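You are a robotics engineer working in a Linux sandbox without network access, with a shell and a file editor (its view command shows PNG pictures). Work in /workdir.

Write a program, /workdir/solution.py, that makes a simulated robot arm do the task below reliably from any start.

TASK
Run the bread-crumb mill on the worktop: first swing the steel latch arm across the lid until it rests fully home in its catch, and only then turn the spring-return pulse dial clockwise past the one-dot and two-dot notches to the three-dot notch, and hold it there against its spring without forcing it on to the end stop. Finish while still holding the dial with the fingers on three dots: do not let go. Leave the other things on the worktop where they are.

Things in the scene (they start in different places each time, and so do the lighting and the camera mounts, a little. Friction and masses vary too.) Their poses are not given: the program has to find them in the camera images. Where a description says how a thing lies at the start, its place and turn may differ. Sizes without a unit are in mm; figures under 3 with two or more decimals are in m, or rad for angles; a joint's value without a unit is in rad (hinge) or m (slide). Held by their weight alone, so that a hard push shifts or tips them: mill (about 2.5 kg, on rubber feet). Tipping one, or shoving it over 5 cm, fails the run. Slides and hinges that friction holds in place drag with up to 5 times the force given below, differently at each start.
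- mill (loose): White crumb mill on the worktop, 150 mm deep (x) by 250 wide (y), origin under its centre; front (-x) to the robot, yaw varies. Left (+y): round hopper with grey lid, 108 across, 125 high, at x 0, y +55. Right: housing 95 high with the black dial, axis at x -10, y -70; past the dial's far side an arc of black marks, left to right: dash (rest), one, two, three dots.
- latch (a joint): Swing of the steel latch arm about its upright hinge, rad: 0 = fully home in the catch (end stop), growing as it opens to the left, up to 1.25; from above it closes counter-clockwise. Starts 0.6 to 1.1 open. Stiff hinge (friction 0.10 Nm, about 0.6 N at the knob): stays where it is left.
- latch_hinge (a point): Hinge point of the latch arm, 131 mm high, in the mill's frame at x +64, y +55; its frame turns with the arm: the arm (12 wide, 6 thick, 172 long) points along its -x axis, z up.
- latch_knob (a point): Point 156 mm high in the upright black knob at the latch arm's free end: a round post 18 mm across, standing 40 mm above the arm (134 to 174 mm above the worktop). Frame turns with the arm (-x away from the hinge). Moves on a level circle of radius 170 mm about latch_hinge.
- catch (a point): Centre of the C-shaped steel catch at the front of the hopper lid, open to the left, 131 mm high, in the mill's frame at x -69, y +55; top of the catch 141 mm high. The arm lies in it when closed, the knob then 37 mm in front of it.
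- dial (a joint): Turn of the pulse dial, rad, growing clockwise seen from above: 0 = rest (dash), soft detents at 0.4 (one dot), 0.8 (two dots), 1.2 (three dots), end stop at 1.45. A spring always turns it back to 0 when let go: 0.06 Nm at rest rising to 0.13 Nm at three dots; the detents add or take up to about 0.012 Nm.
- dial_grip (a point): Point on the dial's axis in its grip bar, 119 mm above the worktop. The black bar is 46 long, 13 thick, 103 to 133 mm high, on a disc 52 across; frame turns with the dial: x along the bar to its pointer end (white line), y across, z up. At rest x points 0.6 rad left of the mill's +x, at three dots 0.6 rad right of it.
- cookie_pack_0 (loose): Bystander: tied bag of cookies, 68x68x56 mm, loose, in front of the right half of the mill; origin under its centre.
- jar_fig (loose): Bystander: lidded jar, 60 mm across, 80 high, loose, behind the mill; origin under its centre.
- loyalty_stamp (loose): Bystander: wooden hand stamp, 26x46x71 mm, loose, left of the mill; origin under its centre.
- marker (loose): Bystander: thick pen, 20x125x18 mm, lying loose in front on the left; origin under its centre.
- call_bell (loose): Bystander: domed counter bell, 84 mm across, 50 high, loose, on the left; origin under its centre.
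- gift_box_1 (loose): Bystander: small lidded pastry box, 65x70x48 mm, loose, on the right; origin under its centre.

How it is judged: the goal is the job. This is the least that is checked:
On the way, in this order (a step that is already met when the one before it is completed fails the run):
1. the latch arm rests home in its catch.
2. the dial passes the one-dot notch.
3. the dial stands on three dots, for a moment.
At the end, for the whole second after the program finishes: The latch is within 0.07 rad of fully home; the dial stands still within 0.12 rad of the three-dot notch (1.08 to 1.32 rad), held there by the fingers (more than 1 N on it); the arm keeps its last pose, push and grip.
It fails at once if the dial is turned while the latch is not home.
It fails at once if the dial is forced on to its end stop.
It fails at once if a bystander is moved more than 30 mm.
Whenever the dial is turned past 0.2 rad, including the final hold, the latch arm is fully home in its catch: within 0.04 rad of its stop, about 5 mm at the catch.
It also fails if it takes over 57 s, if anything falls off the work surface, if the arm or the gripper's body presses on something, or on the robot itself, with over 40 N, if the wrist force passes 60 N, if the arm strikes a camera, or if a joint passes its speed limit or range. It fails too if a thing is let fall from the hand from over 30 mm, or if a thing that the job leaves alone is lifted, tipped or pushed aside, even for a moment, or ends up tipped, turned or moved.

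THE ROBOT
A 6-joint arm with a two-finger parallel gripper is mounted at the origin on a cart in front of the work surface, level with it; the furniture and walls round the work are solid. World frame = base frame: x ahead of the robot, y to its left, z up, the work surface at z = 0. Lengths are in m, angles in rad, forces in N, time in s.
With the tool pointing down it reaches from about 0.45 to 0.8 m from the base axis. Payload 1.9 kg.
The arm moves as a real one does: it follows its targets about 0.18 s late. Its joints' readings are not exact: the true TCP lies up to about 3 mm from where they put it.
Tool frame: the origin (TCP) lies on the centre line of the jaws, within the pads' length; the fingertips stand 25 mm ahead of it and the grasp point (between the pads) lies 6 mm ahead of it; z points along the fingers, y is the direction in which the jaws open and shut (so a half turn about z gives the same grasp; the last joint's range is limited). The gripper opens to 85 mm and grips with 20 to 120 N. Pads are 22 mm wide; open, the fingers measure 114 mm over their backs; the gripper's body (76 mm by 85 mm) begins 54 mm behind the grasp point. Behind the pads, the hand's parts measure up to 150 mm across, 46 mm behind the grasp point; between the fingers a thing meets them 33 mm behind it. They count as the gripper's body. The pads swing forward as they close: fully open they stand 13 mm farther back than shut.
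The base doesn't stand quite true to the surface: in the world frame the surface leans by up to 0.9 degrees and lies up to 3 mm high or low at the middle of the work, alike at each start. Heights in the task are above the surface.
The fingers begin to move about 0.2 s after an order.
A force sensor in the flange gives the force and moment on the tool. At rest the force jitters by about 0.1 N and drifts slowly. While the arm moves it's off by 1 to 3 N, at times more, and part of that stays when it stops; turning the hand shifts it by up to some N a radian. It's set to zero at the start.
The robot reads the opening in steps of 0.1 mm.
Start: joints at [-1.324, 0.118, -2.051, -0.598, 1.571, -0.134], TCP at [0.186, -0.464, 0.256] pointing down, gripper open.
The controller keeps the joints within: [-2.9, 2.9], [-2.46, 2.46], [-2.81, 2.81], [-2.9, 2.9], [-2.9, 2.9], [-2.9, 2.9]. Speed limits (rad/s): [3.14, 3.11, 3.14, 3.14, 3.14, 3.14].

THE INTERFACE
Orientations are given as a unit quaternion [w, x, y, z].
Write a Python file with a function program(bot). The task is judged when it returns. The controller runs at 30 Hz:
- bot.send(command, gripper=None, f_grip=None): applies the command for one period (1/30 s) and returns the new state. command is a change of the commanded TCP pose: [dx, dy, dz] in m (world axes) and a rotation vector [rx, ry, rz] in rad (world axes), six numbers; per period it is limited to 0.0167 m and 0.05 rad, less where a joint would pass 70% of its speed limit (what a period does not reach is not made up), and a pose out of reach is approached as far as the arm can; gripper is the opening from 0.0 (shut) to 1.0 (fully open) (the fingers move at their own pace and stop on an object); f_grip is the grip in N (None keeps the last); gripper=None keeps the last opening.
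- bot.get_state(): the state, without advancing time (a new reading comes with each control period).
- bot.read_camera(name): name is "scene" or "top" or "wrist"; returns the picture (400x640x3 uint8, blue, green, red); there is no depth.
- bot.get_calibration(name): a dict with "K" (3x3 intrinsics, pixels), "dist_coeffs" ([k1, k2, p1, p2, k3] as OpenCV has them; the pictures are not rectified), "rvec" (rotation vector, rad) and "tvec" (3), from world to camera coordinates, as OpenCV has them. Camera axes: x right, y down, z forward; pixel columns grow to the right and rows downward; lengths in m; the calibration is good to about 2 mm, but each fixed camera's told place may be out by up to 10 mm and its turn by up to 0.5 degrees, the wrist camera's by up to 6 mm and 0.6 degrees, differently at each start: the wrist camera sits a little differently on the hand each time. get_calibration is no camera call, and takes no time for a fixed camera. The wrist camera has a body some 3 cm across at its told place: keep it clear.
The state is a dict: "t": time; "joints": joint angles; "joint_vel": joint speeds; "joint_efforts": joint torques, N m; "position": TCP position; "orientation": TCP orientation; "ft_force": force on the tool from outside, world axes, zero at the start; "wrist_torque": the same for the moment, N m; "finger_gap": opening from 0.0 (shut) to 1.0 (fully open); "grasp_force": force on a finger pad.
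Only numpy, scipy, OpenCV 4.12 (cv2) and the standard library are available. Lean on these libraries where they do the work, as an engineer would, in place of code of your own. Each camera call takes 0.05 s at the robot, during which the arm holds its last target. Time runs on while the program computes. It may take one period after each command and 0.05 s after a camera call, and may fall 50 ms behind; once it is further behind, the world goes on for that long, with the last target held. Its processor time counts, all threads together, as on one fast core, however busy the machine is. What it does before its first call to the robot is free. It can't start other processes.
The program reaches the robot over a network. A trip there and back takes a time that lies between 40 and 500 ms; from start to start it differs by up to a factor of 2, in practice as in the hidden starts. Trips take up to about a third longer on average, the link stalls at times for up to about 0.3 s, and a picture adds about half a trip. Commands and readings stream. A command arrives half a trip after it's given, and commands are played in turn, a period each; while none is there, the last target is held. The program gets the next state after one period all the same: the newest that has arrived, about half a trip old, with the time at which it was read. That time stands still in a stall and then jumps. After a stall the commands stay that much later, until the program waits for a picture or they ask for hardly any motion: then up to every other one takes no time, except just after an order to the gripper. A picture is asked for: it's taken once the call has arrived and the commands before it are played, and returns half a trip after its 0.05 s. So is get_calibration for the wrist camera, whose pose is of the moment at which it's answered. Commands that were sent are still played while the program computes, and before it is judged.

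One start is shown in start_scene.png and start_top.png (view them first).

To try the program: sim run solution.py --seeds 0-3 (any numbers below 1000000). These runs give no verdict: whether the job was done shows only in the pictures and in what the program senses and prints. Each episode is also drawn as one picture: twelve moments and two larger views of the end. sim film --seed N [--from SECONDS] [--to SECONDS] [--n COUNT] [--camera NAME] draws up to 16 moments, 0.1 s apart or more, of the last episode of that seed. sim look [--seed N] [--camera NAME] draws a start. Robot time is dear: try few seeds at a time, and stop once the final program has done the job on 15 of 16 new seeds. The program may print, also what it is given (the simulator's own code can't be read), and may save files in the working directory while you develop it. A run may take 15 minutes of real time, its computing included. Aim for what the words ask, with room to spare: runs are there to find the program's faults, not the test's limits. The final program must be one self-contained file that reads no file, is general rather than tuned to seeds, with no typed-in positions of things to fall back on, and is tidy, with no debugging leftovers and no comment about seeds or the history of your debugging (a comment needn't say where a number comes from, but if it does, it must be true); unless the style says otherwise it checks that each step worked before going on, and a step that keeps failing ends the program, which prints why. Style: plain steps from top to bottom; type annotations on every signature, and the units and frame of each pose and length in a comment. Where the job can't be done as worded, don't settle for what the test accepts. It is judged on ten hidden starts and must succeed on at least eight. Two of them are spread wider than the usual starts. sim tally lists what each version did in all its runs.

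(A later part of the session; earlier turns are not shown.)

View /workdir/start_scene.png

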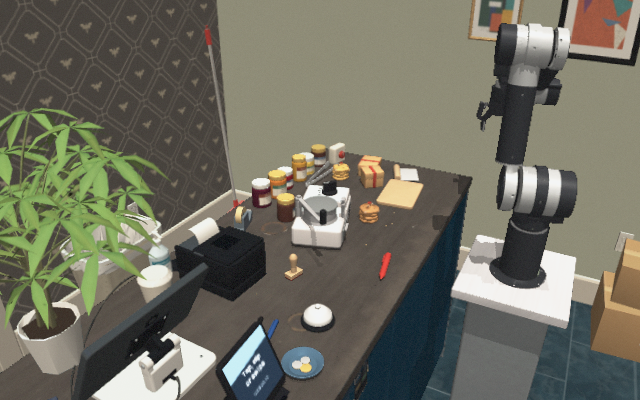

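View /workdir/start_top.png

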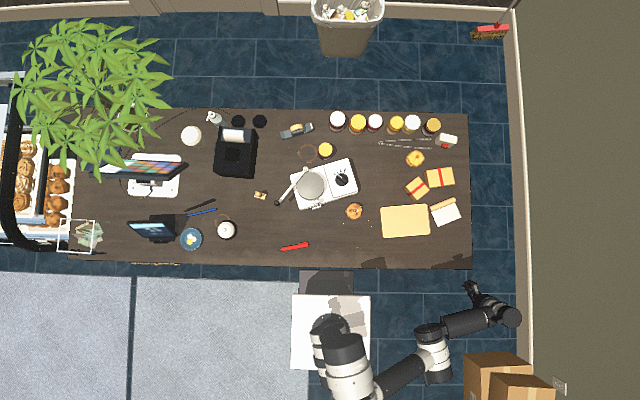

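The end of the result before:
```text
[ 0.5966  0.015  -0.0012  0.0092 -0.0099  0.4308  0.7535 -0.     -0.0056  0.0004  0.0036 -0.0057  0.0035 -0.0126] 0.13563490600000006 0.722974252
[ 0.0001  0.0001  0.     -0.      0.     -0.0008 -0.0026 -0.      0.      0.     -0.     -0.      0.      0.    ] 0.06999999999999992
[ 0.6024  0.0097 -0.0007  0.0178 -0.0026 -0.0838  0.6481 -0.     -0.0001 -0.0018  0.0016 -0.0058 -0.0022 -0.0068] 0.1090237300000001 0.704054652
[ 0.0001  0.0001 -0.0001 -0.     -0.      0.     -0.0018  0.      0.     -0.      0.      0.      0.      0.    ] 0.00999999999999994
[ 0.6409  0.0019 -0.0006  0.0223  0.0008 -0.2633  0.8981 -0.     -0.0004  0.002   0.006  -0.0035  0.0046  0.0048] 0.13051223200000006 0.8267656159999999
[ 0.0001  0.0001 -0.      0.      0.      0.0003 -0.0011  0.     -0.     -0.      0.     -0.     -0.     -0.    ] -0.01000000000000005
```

```bash
cd /workdir; cat > dev/trace.py <<'E'
import pickle,sys,numpy as np
from scipy.spatial.transform import Rotation as R
np.set_printoptions(precision=2,suppress=True,linewidth=200,floatmode='fixed',sign=' ')
d=pickle.load(open(sys.argv[1],'rb')); t0,t1,k=map(float,sys.argv[2:5])
tg=d['log'][0][2]['position'].copy()
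for i,(c,g,s,n) in enumerate(d['log']):
    tg=tg+c[:3]; Rt=R.from_quat(s['orientation'],scalar_first=True); x=Rt.apply([1,0,0])
    if t0<=s['t']<=t1 and i%k==0: print(f"{s['t']:.2f}",s['position']*1e3,(s['position']-tg)*1e3,f"{np.arctan2(x[1],x[0]):.3f}",'F',s['ft_force'],'tool',Rt.inv().apply(s['ft_force'])[:2],f"Tz {s['wrist_torque'][2]:.2f} gap {s['finger_gap']*85:.1f} gf {s['grasp_force']:.1f}",*n[:2])
E
cat solution.py dev/wrap.txt > dev/t.py; sim run dev/t.py --seeds 1-2
```

```text
seed 1: ran (27.36 s, 0.72 s of it while the program computed)
  peaks (forces smoothed over 0.04 s; joint_speed as a share of its limit): {'wrist_N': 17.7, 'joint_speed': 0.39}
  printed:
      est [ 0.5972  0.0153 -0.0011  0.0081 -0.008   0.445   0.7513 -0.    ] [-0.0052  0.0003  0.0038 -0.0064 -0.0005  0.001 ]
    survey [ 0.5972  0.0153 -0.0011  0.0081 -0.008   0.445   0.7513 -0.     -0.0052  0.0003  0.0038 -0.0064 -0.0005  0.001 ] 8.8833
      est [ 0.597   0.0142 -0.0012  0.0081 -0.008   0.446  -0.0003 -0.    ] [-0.0052  0.0003  0.0038 -0.0064 -0.0006  0.001 ]
    latch [ 0.597   0.0142 -0.0012  0.0081 -0.008   0.446  -0.0003 -0.     -0.0052  0.0003  0.0038 -0.0064 -0.0006  0.001 ] 18.7917
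    Stopped: the pointer is seen at 1.35 rad
    /workdir/dev/r_1799214769_0.0649.pkl
seed 2: ran (28.86 s, 0.87 s of it while the program computed)
  peaks (forces smoothed over 0.04 s; joint_speed as a share of its limit): {'wrist_N': 10.89, 'joint_speed': 0.43}
  printed:
      est [ 0.6406  0.0021 -0.0008  0.0212  0.0013 -0.2778  0.8985  0.    ] [-0.0002  0.0019  0.0057 -0.0049  0.0078 -0.0093]
    survey [ 0.6406  0.0021 -0.0008  0.0212  0.0013 -0.2778  0.8985  0.     -0.0002  0.0019  0.0057 -0.0049  0.0078 -0.0093] 9.125
      est [ 0.6406  0.0012 -0.0009  0.0212  0.0013 -0.2759  0.0025  0.    ] [-0.0002  0.0019  0.0057 -0.0049  0.0078 -0.0093]
    latch [ 0.6406  0.0012 -0.0009  0.0212  0.0013 -0.2759  0.0025  0.     -0.0002  0.0019  0.0057 -0.0049  0.0078 -0.0093] 20.1667
    dial [ 0.6406  0.0012 -0.0009  0.0212  0.0013 -0.2759  0.0025  1.16   -0.0002  0.0019  0.0057 -0.0049  0.0078 -0.0093] 27.3417
    /workdir/dev/r_1799214771_0.0732.pkl
seed 1 drawn, picture: /workdir/pics/film_6_1.png
seed 2 drawn, picture: /workdir/pics/film_6_2.png
2 run
```

```bash
cd /workdir; python3 dev/trace.py dev/r_1799214769_0.0649.pkl 10 28 3; python3 -c "
import pickle,glob,cv2,numpy as np
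cv2.imwrite('dev/m.png',np.hstack([np.vstack([p[1] for p in pickle.load(open(f,'rb'))['pics'][2:]]) for f in sorted(glob.glob('dev/r_*'))]))"
```

View /workdir/dev/m.png

View /workdir/pics/film_6_1.png

```text
10.09 [ 504.75  110.44  266.49] [ 34.18 -29.12  39.09] -0.469 F [ 3.23  2.38 -0.26] tool [ 1.81 -3.59] Tz 0.04 gap 47.6 gf 0.0 follow move
10.19 [ 488.35  124.88  247.72] [ 20.04 -16.45  22.89] -0.397 F [ 1.43  4.43  1.68] tool [-0.39 -4.64] Tz 0.06 gap 40.1 gf 0.0 hold settle
10.29 [ 476.19  134.58  235.60] [ 7.88 -6.74 10.77] -0.346 F [ 3.13  1.93 -0.12] tool [ 2.29 -2.87] Tz 0.06 gap 39.9 gf 0.0 hold settle
10.39 [ 470.80  139.00  230.34] [ 2.49 -2.32  5.51] -0.322 F [ 1.36  2.68 -0.07] tool [ 0.44 -2.97] Tz 0.05 gap 39.9 gf 0.0 settle push_latch_home
10.49 [ 469.65  140.42  228.45] [ 1.34 -0.91  3.61] -0.313 F [ 2.21  2.99  0.51] tool [ 1.18 -3.53] Tz 0.06 gap 39.9 gf 0.0 settle push_latch_home
10.59 [ 469.24  140.72  227.23] [ 0.93 -0.60  2.39] -0.309 F [ 2.07  2.97 -0.10] tool [ 1.06 -3.46] Tz 0.06 gap 39.9 gf 0.0 settle push_latch_home
10.69 [ 468.90  140.79  226.39] [ 0.60 -0.54  1.85] -0.308 F [ 1.71  2.44 -0.09] tool [ 0.89 -2.85] Tz 0.06 gap 39.9 gf 0.0 follow move
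10.79 [ 468.71  140.86  225.92] [ 0.38 -0.52  5.70] -0.307 F [ 1.93  2.67  0.41] tool [ 1.03 -3.13] Tz 0.06 gap 39.9 gf 0.0 follow move
10.89 [ 468.77  140.98  225.11] [ 0.41 -0.48 13.52] -0.307 F [ 2.12  2.95  0.42] tool [ 1.12 -3.46] Tz 0.06 gap 39.9 gf 0.0 follow move
10.99 [ 468.92  141.13  221.50] [ 0.52 -0.46 21.19] -0.307 F [ 2.10  2.46  1.01] tool [ 1.27 -2.98] Tz 0.06 gap 39.9 gf 0.0 follow move
11.09 [ 468.84  141.25  213.82] [ 0.39 -0.46 25.16] -0.306 F [ 0.41  2.01  0.83] tool [-0.21 -2.04] Tz 0.05 gap 39.9 gf 0.0 follow move
11.19 [ 468.73  141.35  203.51] [ 0.25 -0.47 24.60] -0.306 F [ 0.89  3.14  1.32] tool [-0.10 -3.26] Tz 0.05 gap 39.9 gf 0.0 follow move
11.29 [ 468.59  141.42  192.41] [ 0.09 -0.46 19.39] -0.306 F [ 1.35  2.99  0.19] tool [ 0.39 -3.26] Tz 0.04 gap 39.9 gf 0.0 follow move
11.39 [ 468.32  141.47  182.44] [-0.19 -0.43 10.61] -0.306 F [ 2.29  2.39 -0.69] tool [ 1.46 -2.97] Tz 0.06 gap 39.9 gf 0.0 hold settle
11.49 [ 468.05  141.48  175.65] [-0.46 -0.42  3.82] -0.306 F [ 1.93  2.28 -0.64] tool [ 1.15 -2.76] Tz 0.05 gap 39.9 gf 0.0 hold settle
11.59 [ 468.24  141.56  173.21] [-0.27 -0.34  1.37] -0.306 F [ 1.25  2.82 -0.09] tool [ 0.34 -3.07] Tz 0.05 gap 39.9 gf 0.0 settle push_latch_home
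11.69 [ 468.62  141.66  173.04] [ 0.12 -0.24  1.20] -0.306 F [ 1.28  2.53 -0.33] tool [ 0.46 -2.80] Tz 0.05 gap 39.9 gf 0.0 settle push_latch_home
11.79 [ 468.74  141.70  173.01] [ 0.23 -0.20  1.17] -0.305 F [ 1.50  2.56 -0.33] tool [ 0.65 -2.89] Tz 0.05 gap 39.9 gf 0.0 settle push_latch_home
11.89 [ 468.69  141.70  172.83] [ 0.67  0.19  0.99] -0.305 F [ 1.65  2.49 -0.10] tool [ 0.83 -2.87] Tz 0.05 gap 39.9 gf 0.0 follow push_latch_home
11.99 [ 468.50  141.68  172.62] [ 0.95  1.67  0.81] -0.327 F [ 2.07  1.70  0.02] tool [ 1.42 -2.28] Tz 0.05 gap 39.9 gf 0.0 follow push_latch_home
12.09 [ 467.99  141.60  172.19] [ 1.17  4.09  0.41] -0.338 F [ 2.02  2.24  0.23] tool [ 1.16 -2.79] Tz 0.04 gap 39.9 gf 0.0 follow push_latch_home
12.19 [ 467.03  141.45  171.37] [ 1.16  7.38 -0.37] -0.339 F [ 1.42  3.08  0.53] tool [ 0.32 -3.38] Tz 0.06 gap 39.9 gf 0.0 follow push_latch_home
12.29 [ 465.93  139.79  170.32] [ 1.15 10.10 -1.37] -0.325 F [ 1.74  2.92  0.82] tool [ 0.71 -3.32] Tz 0.05 gap 39.9 gf 0.0 follow push_latch_home
12.39 [ 465.27  136.12  170.61] [ 1.64 11.67 -1.02] -0.308 F [ 2.11  2.41 -0.10] tool [ 1.28 -2.94] Tz 0.05 gap 39.9 gf 0.0 follow push_latch_home
12.49 [ 464.58  131.55  171.24] [ 2.06 13.14 -0.32] -0.285 F [ 0.57  5.32 -0.21] tool [-0.94 -5.26] Tz 0.08 gap 39.9 gf 0.9 follow push_latch_home
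12.59 [ 463.40  126.60  171.15] [ 1.86 14.91 -0.34] -0.255 F [ 1.88  6.58 -0.42] tool [ 0.16 -6.84] Tz 0.08 gap 39.9 gf 0.9 follow push_latch_home
12.69 [ 462.30  120.89  171.06] [ 1.50 16.54 -0.35] -0.221 F [-0.12  5.60  0.54] tool [-1.34 -5.44] Tz 0.08 gap 39.9 gf 0.9 follow push_latch_home
12.79 [ 461.28  114.47  170.97] [ 0.94 17.93 -0.35] -0.182 F [-0.45  4.95  0.33] tool [-1.34 -4.78] Tz 0.09 gap 39.9 gf 0.9 follow push_latch_home
12.89 [ 460.50  107.40  170.89] [ 0.24 19.00 -0.34] -0.140 F [ 1.23  5.62 -0.10] tool [ 0.43 -5.74] Tz 0.10 gap 39.9 gf 0.9 follow push_latch_home
12.99 [ 459.99   99.80  170.81] [-0.58 19.74 -0.33] -0.096 F [ 0.81  4.09  0.57] tool [ 0.41 -4.15] Tz 0.09 gap 39.9 gf 1.0 follow push_latch_home
13.09 [ 459.82   91.83  170.72] [-1.48 20.15 -0.34] -0.049 F [-0.20  7.84 -0.16] tool [-0.58 -7.82] Tz 0.11 gap 39.9 gf 1.0 follow push_latch_home
13.19 [ 460.03   83.61  170.62] [-2.41 20.20 -0.35] -0.001 F [-1.17  6.45  0.81] tool [-1.18 -6.45] Tz 0.10 gap 39.9 gf 1.0 follow push_latch_home
13.29 [ 460.63   75.31  170.53] [-3.30 19.91 -0.36] 0.048 F [ 0.14  6.90  0.32] tool [ 0.47 -6.89] Tz 0.10 gap 39.9 gf 1.0 follow push_latch_home
13.39 [ 461.63   67.07  170.44] [-4.09 19.28 -0.37] 0.097 F [-1.24  7.05 -0.43] tool [-0.55 -7.14] Tz 0.10 gap 39.9 gf 0.9 follow push_latch_home
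13.49 [ 462.74   59.03  170.45] [-4.99 18.33 -0.30] 0.144 F [ 0.21  5.63 -1.11] tool [ 1.03 -5.54] Tz 0.06 gap 39.9 gf 0.9 follow push_latch_home
13.59 [ 463.68   51.35  170.48] [-6.18 17.12 -0.21] 0.190 F [ 1.82  5.07 -1.02] tool [ 2.74 -4.64] Tz 0.03 gap 39.9 gf 0.8 follow push_latch_home
13.69 [ 464.98   44.20  170.81] [-7.01 15.71  0.18] 0.234 F [ 1.52  6.17 -2.61] tool [ 2.91 -5.65] Tz 0.07 gap 39.9 gf 0.9 follow push_latch_home
13.79 [ 467.07   37.60  171.02] [-6.95 14.07  0.44] 0.275 F [ 0.18  5.92 -2.07] tool [ 1.78 -5.65] Tz 0.10 gap 39.9 gf 0.9 follow push_latch_home
13.89 [ 469.41   31.64  171.22] [-6.44 12.23  0.68] 0.312 F [-1.29  5.00 -1.79] tool [ 0.31 -5.16] Tz 0.11 gap 39.9 gf 0.9 follow push_latch_home
13.99 [ 471.79   26.41  171.54] [-5.60 10.24  1.03] 0.344 F [ 0.10  5.83 -0.91] tool [ 2.06 -5.46] Tz 0.10 gap 39.9 gf 0.9 follow push_latch_home
14.09 [ 473.65   22.03  171.50] [-4.89  8.19  1.01] 0.372 F [-1.07  6.58 -0.44] tool [ 1.39 -6.52] Tz 0.12 gap 39.9 gf 0.9 follow push_latch_home
14.19 [ 475.29   18.47  171.45] [-3.97  6.03  0.97] 0.394 F [-0.10  5.69  1.15] tool [ 2.09 -5.29] Tz 0.12 gap 39.9 gf 0.9 follow push_latch_home
14.29 [ 477.12   15.55  171.43] [-2.38  3.58  0.95] 0.411 F [-2.23  6.58  0.49] tool [ 0.59 -6.92] Tz 0.11 gap 39.9 gf 0.9 follow push_latch_home
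14.39 [ 478.48   13.51  171.36] [-1.02  1.54  0.88] 0.421 F [-2.10  5.68  0.46] tool [ 0.41 -6.05] Tz 0.10 gap 39.9 gf 0.9 hold settle
14.49 [ 479.14   12.47  171.27] [-0.36  0.50  0.79] 0.426 F [-1.85  6.41  0.43] tool [ 0.96 -6.60] Tz 0.12 gap 39.9 gf 0.9 hold settle
14.59 [ 479.40   12.06  171.21] [-0.10  0.09  0.73] 0.429 F [-1.52  6.60  0.53] tool [ 1.36 -6.63] Tz 0.12 gap 39.9 gf 0.9 settle push_latch_home
14.69 [ 479.52   11.91  171.18] [ 0.01 -0.06  0.70] 0.429 F [-1.39  6.38  0.62] tool [ 1.39 -6.38] Tz 0.11 gap 39.9 gf 0.9 hold push_latch_home
14.79 [ 479.57   11.85  171.15] [-0.02  0.05  0.67] 0.430 F [-1.17  6.33  0.97] tool [ 1.57 -6.24] Tz 0.11 gap 39.9 gf 0.9 push_latch_home close_latch
14.89 [ 479.61   11.79  171.13] [-0.13  0.26  0.65] 0.430 F [-1.23  6.64  0.93] tool [ 1.64 -6.55] Tz 0.12 gap 39.9 gf 0.9 push_latch_home close_latch
14.99 [ 479.70   11.63  171.11] [-0.18  0.37  0.63] 0.431 F [-1.29  6.62  1.42] tool [ 1.60 -6.55] Tz 0.11 gap 39.9 gf 0.9 push_latch_home close_latch
15.09 [ 479.82   11.39  171.09] [-0.20  0.39  0.62] 0.432 F [-1.29  5.98  1.67] tool [ 1.34 -5.97] Tz 0.10 gap 39.9 gf 0.9 push_latch_home close_latch
15.19 [ 479.95   11.12  171.08] [-0.20  0.39  0.61] 0.434 F [-1.39  5.96  1.20] tool [ 1.25 -5.99] Tz 0.10 gap 39.9 gf 0.9 push_latch_home close_latch
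15.29 [ 480.09   10.85  171.06] [-0.21  0.39  0.60] 0.436 F [-1.29  6.36  1.18] tool [ 1.52 -6.31] Tz 0.11 gap 39.9 gf 0.9 push_latch_home close_latch
15.39 [ 480.23   10.59  171.06] [-0.21  0.39  0.59] 0.438 F [-1.04  6.09  1.48] tool [ 1.64 -5.96] Tz 0.10 gap 39.9 gf 0.9 push_latch_home close_latch
15.49 [ 480.36   10.32  171.04] [-0.22  0.39  0.58] 0.439 F [-0.76  6.02  1.47] tool [ 1.87 -5.77] Tz 0.10 gap 39.9 gf 0.9 push_latch_home close_latch
15.59 [ 480.50   10.06  171.04] [-0.23  0.39  0.58] 0.441 F [-1.10  6.07  1.14] tool [ 1.60 -5.96] Tz 0.09 gap 39.9 gf 0.9 push_latch_home close_latch
15.69 [ 480.63    9.79  171.03] [-0.23  0.39  0.57] 0.443 F [-0.92  6.22  1.09] tool [ 1.83 -6.01] Tz 0.09 gap 39.9 gf 0.9 push_latch_home close_latch
15.79 [ 480.77    9.53  171.02] [-0.24  0.40  0.57] 0.445 F [-1.12  6.43  1.24] tool [ 1.75 -6.29] Tz 0.09 gap 39.9 gf 0.9 push_latch_home close_latch
15.89 [ 480.91    9.27  171.01] [-0.25  0.40  0.56] 0.446 F [-1.50  6.45  0.88] tool [ 1.43 -6.47] Tz 0.09 gap 39.9 gf 0.9 push_latch_home close_latch
15.99 [ 481.05    9.01  171.01] [-0.25  0.40  0.55] 0.448 F [-1.48  6.15  1.39] tool [ 1.33 -6.18] Tz 0.09 gap 39.9 gf 0.9 push_latch_home close_latch
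16.09 [ 481.19    8.74  171.00] [-0.25  0.40  0.55] 0.450 F [-1.78  5.88  1.58] tool [ 0.95 -6.07] Tz 0.09 gap 39.9 gf 0.9 push_latch_home close_latch
16.19 [ 481.33    8.48  171.00] [-0.26  0.39  0.55] 0.452 F [-1.43  6.06  1.79] tool [ 1.36 -6.07] Tz 0.08 gap 39.9 gf 0.9 push_latch_home close_latch
16.29 [ 481.47    8.21  170.99] [-0.26  0.39  0.55] 0.453 F [-1.15  6.63  1.90] tool [ 1.87 -6.46] Tz 0.09 gap 39.9 gf 0.9 push_latch_home close_latch
16.39 [ 481.62    7.96  170.98] [-0.27  0.40  0.54] 0.455 F [-1.22  6.39  1.72] tool [ 1.72 -6.28] Tz 0.08 gap 39.9 gf 0.9 push_latch_home close_latch
16.49 [ 481.72    7.79  170.96] [-0.31  0.50  0.52] 0.457 F [-2.52  7.97  3.06] tool [ 1.25 -8.26] Tz 0.10 gap 40.1 gf 1.8 push_latch_home close_latch
16.59 [ 481.80    7.73  170.93] [-0.37  0.69  0.50] 0.459 F [-3.49  9.43  3.90] tool [  1.05 -10.00] Tz 0.09 gap 40.1 gf 2.7 push_latch_home close_latch
16.69 [ 481.88    7.66  170.90] [ 0.72 -1.54  0.45] 0.461 F [-4.65 10.65  5.45] tool [  0.58 -11.61] Tz 0.11 gap 40.1 gf 3.6 follow move
16.79 [ 481.91    7.66  170.89] [ 2.99 -6.22  0.40] 0.462 F [-5.10 11.12  5.48] tool [  0.40 -12.24] Tz 0.11 gap 40.1 gf 3.7 follow move
16.89 [ 481.91    7.73  170.90] [ 4.62 -9.48  0.37] 0.462 F [-4.49  9.20  5.17] tool [  0.08 -10.24] Tz 0.12 gap 40.1 gf 3.0 follow move
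16.99 [ 480.98    9.55  170.24] [ 3.83 -7.92 -1.39] 0.457 F [ 0.09  4.50  0.94] tool [ 2.06 -4.00] Tz 0.08 gap 39.9 gf 0.0 follow move
17.09 [ 478.49   12.83  169.47] [ 1.33 -4.64 -7.72] 0.457 F [ 0.55  4.91 -0.68] tool [ 2.67 -4.16] Tz 0.07 gap 39.9 gf 0.0 follow move
17.19 [ 478.15   14.92  172.07] [  0.99  -2.54 -14.38] 0.458 F [ 1.10  6.27 -0.86] tool [ 3.76 -5.14] Tz 0.09 gap 39.9 gf 0.0 follow move
17.29 [ 475.80   16.28  175.29] [ -1.35  -1.19 -22.47] 0.458 F [ 0.74  4.19 -1.07] tool [ 2.52 -3.42] Tz 0.07 gap 39.9 gf 0.0 follow move
17.39 [ 475.63   16.82  183.36] [ -1.53  -0.64 -25.72] 0.459 F [ 0.58  3.86 -1.67] tool [ 2.24 -3.20] Tz 0.07 gap 39.9 gf 0.0 follow move
17.49 [ 476.14   16.92  194.02] [ -1.02  -0.54 -24.33] 0.459 F [ 1.22  4.45 -0.54] tool [ 3.06 -3.45] Tz 0.08 gap 39.9 gf 0.0 follow move
17.59 [ 476.37   16.95  204.91] [ -0.79  -0.52 -18.99] 0.459 F [ 0.81  5.83 -0.29] tool [ 3.31 -4.86] Tz 0.08 gap 39.9 gf 0.0 follow move
17.69 [ 476.57   16.94  214.47] [ -1.43  -0.27 -11.14] 0.459 F [ 0.98  6.04 -0.37] tool [ 3.56 -4.98] Tz 0.09 gap 39.9 gf 0.0 follow move
17.79 [ 476.80   16.95  221.02] [-13.22   3.44 -13.28] 0.459 F [ 0.88  5.55  0.32] tool [ 3.25 -4.59] Tz 0.09 gap 39.9 gf 0.0 follow move
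17.89 [ 478.90   16.73  225.10] [-33.54  10.67 -25.47] 0.470 F [ 0.72  6.20 -0.69] tool [ 3.45 -5.20] Tz 0.08 gap 39.9 gf 0.0 follow move
17.99 [ 488.80   15.45  234.73] [-48.79  18.64 -34.19] 0.523 F [-0.34  5.66 -0.20] tool [ 2.53 -5.07] Tz 0.09 gap 49.4 gf 0.0 follow move
18.09 [ 507.62   10.40  249.24] [-49.38  21.39 -33.94] 0.609 F [ 2.12  4.63 -0.22] tool [ 4.38 -2.58] Tz 0.09 gap 64.0 gf 0.0 follow move
18.19 [ 530.13    2.80  265.82] [-34.13  16.86 -22.70] 0.707 F [ 1.72  6.06  2.26] tool [ 5.25 -3.48] Tz 0.08 gap 77.7 gf 0.0 follow move
18.29 [549.09  -4.38 279.97] [-15.18   9.69  -8.56] 0.789 F [ 1.25  5.49 -0.33] tool [ 4.77 -2.98] Tz 0.08 gap 84.9 gf 0.0 hold settle
18.39 [559.10  -8.53 287.44] [-5.17  5.53 -1.09] 0.833 F [ 1.48  5.46  0.46] tool [ 5.03 -2.58] Tz 0.09 gap 85.0 gf 0.0 hold settle
18.49 [562.20 -10.31 289.45] [-2.07  3.75  0.92] 0.851 F [-1.13  6.13  0.46] tool [ 3.87 -4.89] Tz 0.09 gap 85.0 gf 0.0 settle look_from
18.59 [563.04 -11.67 289.38] [-1.23  2.39  0.85] 0.858 F [-0.56  6.21 -0.56] tool [ 4.33 -4.49] Tz 0.09 gap 85.0 gf 0.0 settle look_from
18.69 [563.54 -12.75 289.24] [-0.72  1.31  0.72] 0.859 F [ 0.21  5.55  0.06] tool [ 4.34 -3.46] Tz 0.08 gap 85.0 gf 0.0 settle look_from
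18.79 [563.88 -13.49 289.18] [-0.39  0.58  0.66] 0.859 F [-0.32  5.71 -0.27] tool [ 4.11 -3.97] Tz 0.08 gap 85.0 gf 0.0 settle look_from
19.27 [564.28 -14.29 289.04] [-6.82  4.62  8.73] 0.859 F [-0.27  4.88 -0.03] tool [ 3.52 -3.39] Tz 0.07 gap 85.0 gf 0.0 follow move
19.37 [564.76 -14.85 287.72] [-23.22  16.65  27.94] 0.863 F [-0.35  5.44  0.46] tool [ 3.91 -3.80] Tz 0.08 gap 85.0 gf 0.0 follow move
19.47 [571.51 -19.36 280.91] [-34.64  26.75  43.63] 0.888 F [-1.94  5.82  1.13] tool [ 3.29 -5.18] Tz 0.09 gap 80.6 gf 0.0 follow move
19.57 [585.07 -29.20 265.08] [-31.54  25.84  40.97] 0.933 F [-0.82  5.91 -0.34] tool [ 4.26 -4.18] Tz 0.09 gap 67.1 gf 0.0 follow move
19.67 [599.79 -41.26 244.64] [-17.58  14.43  21.47] 0.982 F [-2.97  4.71  0.14] tool [ 2.27 -5.09] Tz 0.10 gap 52.7 gf 0.0 hold settle
19.77 [609.41 -50.15 229.10] [-7.96  5.54  5.94] 1.015 F [ 0.97  4.27 -1.20] tool [ 4.14 -1.42] Tz 0.08 gap 37.4 gf 0.0 hold settle
19.87 [613.80 -54.00 223.74] [-3.57  1.69  0.57] 1.029 F [-0.26  5.23 -1.01] tool [ 4.36 -2.91] Tz 0.08 gap 36.1 gf 0.0 settle turn_dial
19.97 [616.01 -55.15 224.31] [-1.36  0.54  1.14] 1.036 F [-0.71  6.28  0.27] tool [ 5.04 -3.81] Tz 0.09 gap 36.1 gf 0.0 settle turn_dial
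20.07 [616.92 -55.42 224.94] [-0.45  0.27  1.78] 1.039 F [-1.84  5.69  0.06] tool [ 3.97 -4.47] Tz 0.09 gap 36.1 gf 0.0 settle turn_dial
20.17 [617.18 -55.52 224.67] [-0.19  0.16  2.21] 1.040 F [-1.29  6.19 -0.33] tool [ 4.69 -4.25] Tz 0.09 gap 36.1 gf 0.0 follow move
20.27 [617.30 -55.63 224.22] [-0.08  0.01  5.41] 1.040 F [-1.05  6.13 -0.53] tool [ 4.76 -4.01] Tz 0.08 gap 36.1 gf 0.0 follow move
20.37 [617.95 -55.84 223.77] [ 0.54 -0.26 11.47] 1.040 F [-1.25  5.90 -0.23] tool [ 4.45 -4.06] Tz 0.09 gap 36.1 gf 0.0 follow move
20.47 [619.37 -56.16 222.28] [ 1.92 -0.68 18.87] 1.040 F [-0.22  5.37 -0.14] tool [ 4.52 -2.91] Tz 0.08 gap 36.1 gf 0.0 follow move
20.57 [619.06 -56.10 215.95] [ 1.58 -0.73 23.18] 1.040 F [-0.75  5.11  0.55] tool [ 4.03 -3.23] Tz 0.08 gap 36.1 gf 0.0 follow move
20.67 [618.29 -55.95 206.53] [ 0.76 -0.71 25.39] 1.040 F [-1.31  5.60  0.81] tool [ 4.17 -3.96] Tz 0.07 gap 36.1 gf 0.0 follow move
20.77 [618.00 -55.89 195.99] [ 0.42 -0.77 26.62] 1.040 F [-1.08  5.42  0.06] tool [ 4.13 -3.68] Tz 0.09 gap 36.1 gf 0.0 follow move
20.87 [617.96 -55.88 184.80] [ 0.35 -0.88 26.48] 1.040 F [-1.42  4.65 -0.61] tool [ 3.29 -3.57] Tz 0.09 gap 36.1 gf 0.0 follow move
20.97 [617.94 -55.88 173.29] [ 0.29 -0.98 24.53] 1.040 F [-0.84  5.34  0.18] tool [ 4.18 -3.43] Tz 0.08 gap 36.1 gf 0.0 follow move
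21.07 [617.86 -55.86 162.16] [ 0.18 -1.05 20.76] 1.040 F [-1.08  5.07  0.63] tool [ 3.83 -3.50] Tz 0.07 gap 36.1 gf 0.0 follow move
21.17 [617.74 -55.83 152.28] [ 0.05 -1.07 15.52] 1.040 F [-0.38  5.75 -1.03] tool [ 4.77 -3.24] Tz 0.07 gap 36.1 gf 0.0 follow move
21.27 [617.63 -55.82 144.49] [-0.07 -1.07  9.32] 1.040 F [-0.84  7.02 -0.74] tool [ 5.63 -4.28] Tz 0.09 gap 36.1 gf 0.0 follow move
21.37 [617.58 -55.80 139.32] [-0.12 -1.06  4.15] 1.040 F [-0.90  5.46  0.14] tool [ 4.25 -3.54] Tz 0.09 gap 36.1 gf 0.0 hold settle
21.47 [617.62 -55.81 136.97] [-0.08 -1.07  1.80] 1.040 F [-1.12  5.84  0.31] tool [ 4.47 -3.92] Tz 0.09 gap 36.1 gf 0.0 hold settle
21.57 [617.79 -55.84 136.46] [ 0.09 -1.10  1.29] 1.040 F [-0.90  5.83  0.59] tool [ 4.57 -3.73] Tz 0.08 gap 36.1 gf 0.0 settle turn_dial
21.67 [617.86 -55.86 136.34] [ 0.16 -1.11  1.17] 1.039 F [-0.97  5.96  0.85] tool [ 4.65 -3.86] Tz 0.09 gap 36.1 gf 0.0 hold set_opening
21.77 [617.82 -55.85 136.15] [ 0.12 -1.11  0.98] 1.039 F [-0.70  6.03  0.76] tool [ 4.84 -3.66] Tz 0.08 gap 36.1 gf 0.0 hold set_opening
21.87 [617.76 -55.84 135.97] [ 0.06 -1.09  0.80] 1.039 F [-0.82  5.89  0.91] tool [ 4.66 -3.70] Tz 0.08 gap 36.1 gf 0.0 hold set_opening
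21.97 [617.73 -55.83 135.86] [ 0.03 -1.09  0.69] 1.039 F [-0.90  6.15  0.37] tool [ 4.85 -3.90] Tz 0.09 gap 26.4 gf 0.0 hold set_opening
22.07 [617.65 -55.38 135.82] [-0.05 -0.63  0.65] 1.040 F [-8.64 11.53 20.76] tool [  5.57 -13.29] Tz 0.14 gap 12.2 gf 34.7 hold set_opening
22.17 [617.92 -55.44 136.04] [ 0.22 -0.70  0.87] 1.040 F [-1.61  5.47  3.40] tool [ 3.90 -4.16] Tz 0.15 gap 12.2 gf 32.1 hold set_opening
22.27 [617.92 -55.44 136.04] [ 0.23 -0.69  0.87] 1.040 F [-1.56  5.27  3.25] tool [ 3.76 -4.01] Tz 0.14 gap 12.2 gf 32.1 hold set_opening
22.37 [617.92 -55.44 136.04] [ 0.22 -0.69  0.87] 1.040 F [-1.71  5.51  3.38] tool [ 3.89 -4.26] Tz 0.14 gap 12.2 gf 32.1 follow turn_dial
22.47 [617.92 -55.44 136.04] [ 0.23 -0.70  0.87] 1.040 F [-1.95  5.48  3.51] tool [ 3.74 -4.45] Tz 0.14 gap 12.2 gf 32.1 follow turn_dial
22.57 [617.92 -55.44 136.04] [ 0.23 -0.69  0.87] 1.038 F [-1.75  5.58  3.31] tool [ 3.92 -4.34] Tz 0.15 gap 12.2 gf 32.1 follow turn_dial
22.67 [617.92 -55.44 136.04] [ 0.23 -0.70  0.87] 1.034 F [-1.76  5.20  3.37] tool [ 3.57 -4.17] Tz 0.16 gap 12.2 gf 32.1 follow turn_dial
22.77 [617.92 -55.44 136.04] [ 0.22 -0.70  0.87] 1.024 F [-1.36  5.24  3.55] tool [ 3.77 -3.88] Tz 0.15 gap 12.2 gf 32.1 follow turn_dial
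22.87 [617.93 -55.41 136.05] [ 0.23 -0.66  0.87] 1.010 F [-0.72  4.02  3.22] tool [ 3.03 -2.75] Tz 0.15 gap 12.2 gf 32.1 follow turn_dial
22.97 [617.93 -55.40 136.05] [ 0.23 -0.66  0.87] 0.989 F [-0.96  3.80  3.31] tool [ 2.65 -2.88] Tz 0.17 gap 12.2 gf 32.1 follow turn_dial
23.07 [617.93 -55.40 136.05] [ 0.24 -0.66  0.88] 0.964 F [-1.12  3.88  2.99] tool [ 2.55 -3.12] Tz 0.18 gap 12.2 gf 32.1 follow turn_dial
23.17 [617.93 -55.41 136.05] [ 0.24 -0.66  0.88] 0.934 F [-0.09  2.27  2.48] tool [ 1.77 -1.42] Tz 0.18 gap 12.2 gf 32.1 follow turn_dial
23.27 [617.93 -55.42 136.05] [ 0.23 -0.67  0.88] 0.899 F [ 0.22  2.86  2.27] tool [ 2.37 -1.61] Tz 0.17 gap 12.2 gf 32.0 follow turn_dial
23.37 [617.93 -55.43 136.05] [ 0.23 -0.69  0.88] 0.859 F [ 0.11  2.05  2.47] tool [ 1.62 -1.25] Tz 0.17 gap 12.2 gf 32.0 follow turn_dial
23.47 [617.93 -55.44 136.05] [ 0.23 -0.70  0.88] 0.816 F [ 1.32  2.28  2.49] tool [ 2.56 -0.60] Tz 0.18 gap 12.2 gf 32.0 follow turn_dial
23.57 [617.94 -55.45 136.06] [ 0.24 -0.71  0.89] 0.769 F [ 0.68  2.28  1.80] tool [ 2.08 -1.16] Tz 0.17 gap 12.2 gf 32.0 follow turn_dial
23.67 [617.94 -55.46 136.06] [ 0.24 -0.72  0.89] 0.718 F [ 1.44  1.01  2.27] tool [ 1.75  0.18] Tz 0.17 gap 12.2 gf 32.0 follow turn_dial
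23.77 [617.93 -55.49 136.06] [ 0.23 -0.75  0.89] 0.666 F [ 2.95  1.31  1.72] tool [ 3.13  0.79] Tz 0.17 gap 12.2 gf 32.0 follow turn_dial
23.87 [617.93 -55.50 136.06] [ 0.23 -0.76  0.89] 0.611 F [ 2.73  1.18  1.36] tool [ 2.91  0.60] Tz 0.20 gap 12.2 gf 32.0 follow turn_dial
23.97 [617.94 -55.51 136.06] [ 0.24 -0.77  0.89] 0.554 F [ 4.31  1.71  2.04] tool [ 4.57  0.82] Tz 0.20 gap 12.2 gf 31.9 follow turn_dial
24.07 [617.93 -55.54 136.07] [ 0.23 -0.80  0.90] 0.496 F [ 3.51  0.54  0.86] tool [ 3.34  1.20] Tz 0.19 gap 12.2 gf 31.9 follow turn_dial
24.17 [617.93 -55.55 136.07] [ 0.23 -0.81  0.90] 0.438 F [ 3.93  0.51  2.58] tool [ 3.78  1.21] Tz 0.19 gap 12.2 gf 31.9 follow turn_dial
24.27 [617.93 -55.57 136.07] [ 0.23 -0.82  0.90] 0.380 F [ 5.24 -0.96  2.16] tool [ 4.51  2.84] Tz 0.18 gap 12.2 gf 31.9 follow turn_dial
24.37 [617.93 -55.60 136.07] [ 0.23 -0.85  0.90] 0.323 F [ 5.37 -0.40  0.49] tool [ 4.96  2.08] Tz 0.20 gap 12.2 gf 31.9 follow turn_dial
24.47 [617.93 -55.61 136.07] [ 0.23 -0.87  0.90] 0.267 F [ 5.87 -1.74  1.00] tool [ 5.21  3.23] Tz 0.19 gap 12.2 gf 31.9 follow turn_dial
24.57 [617.93 -55.62 136.07] [ 0.23 -0.88  0.90] 0.212 F [ 5.34 -2.05  1.03] tool [ 4.79  3.13] Tz 0.22 gap 12.2 gf 31.9 follow turn_dial
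24.67 [617.92 -55.65 136.08] [ 0.22 -0.91  0.90] 0.160 F [ 5.94 -0.97  0.93] tool [ 5.71  1.91] Tz 0.23 gap 12.2 gf 32.0 follow turn_dial
24.77 [617.92 -55.66 136.08] [ 0.22 -0.92  0.90] 0.111 F [ 7.18 -2.44  0.53] tool [ 6.86  3.23] Tz 0.22 gap 12.2 gf 32.0 follow turn_dial
24.87 [617.92 -55.67 136.08] [ 0.22 -0.93  0.91] 0.065 F [ 6.16 -3.23  1.40] tool [ 5.94  3.63] Tz 0.21 gap 12.2 gf 32.0 follow turn_dial
24.97 [617.92 -55.68 136.08] [ 0.22 -0.94  0.91] 0.023 F [ 6.56 -3.41 -0.07] tool [ 6.48  3.56] Tz 0.21 gap 12.2 gf 32.0 follow turn_dial
25.07 [617.91 -55.71 136.08] [ 0.21 -0.97  0.91] -0.015 F [ 6.71 -3.27  1.22] tool [ 6.76  3.17] Tz 0.20 gap 12.2 gf 32.0 follow turn_dial
25.17 [617.91 -55.72 136.08] [ 0.21 -0.97  0.90] -0.048 F [ 6.80 -3.30  2.03] tool [ 6.96  2.97] Tz 0.20 gap 12.2 gf 32.0 follow turn_dial
25.27 [617.91 -55.72 136.08] [ 0.21 -0.98  0.90] -0.076 F [ 6.67 -3.50  1.65] tool [ 6.92  2.98] Tz 0.20 gap 12.2 gf 32.0 follow turn_dial
25.37 [617.91 -55.73 136.08] [ 0.21 -0.98  0.91] -0.100 F [ 6.37 -3.77  0.86] tool [ 6.71  3.12] Tz 0.21 gap 12.2 gf 32.0 follow turn_dial
25.47 [617.91 -55.73 136.08] [ 0.21 -0.99  0.91] -0.117 F [ 6.12 -4.34  1.31] tool [ 6.59  3.59] Tz 0.22 gap 12.2 gf 32.0 follow turn_dial
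25.57 [617.91 -55.73 136.08] [ 0.21 -0.99  0.91] -0.130 F [ 6.36 -4.18  1.01] tool [ 6.85  3.32] Tz 0.20 gap 12.2 gf 32.0 hold settle
25.67 [617.90 -55.75 136.08] [ 0.21 -1.01  0.91] -0.136 F [ 6.88 -3.73  1.05] tool [ 7.33  2.76] Tz 0.21 gap 12.2 gf 32.0 hold settle
25.77 [617.90 -55.75 136.08] [ 0.21 -1.01  0.91] -0.139 F [ 6.84 -3.41  1.19] tool [ 7.24  2.43] Tz 0.21 gap 12.2 gf 32.0 settle turn_dial
```

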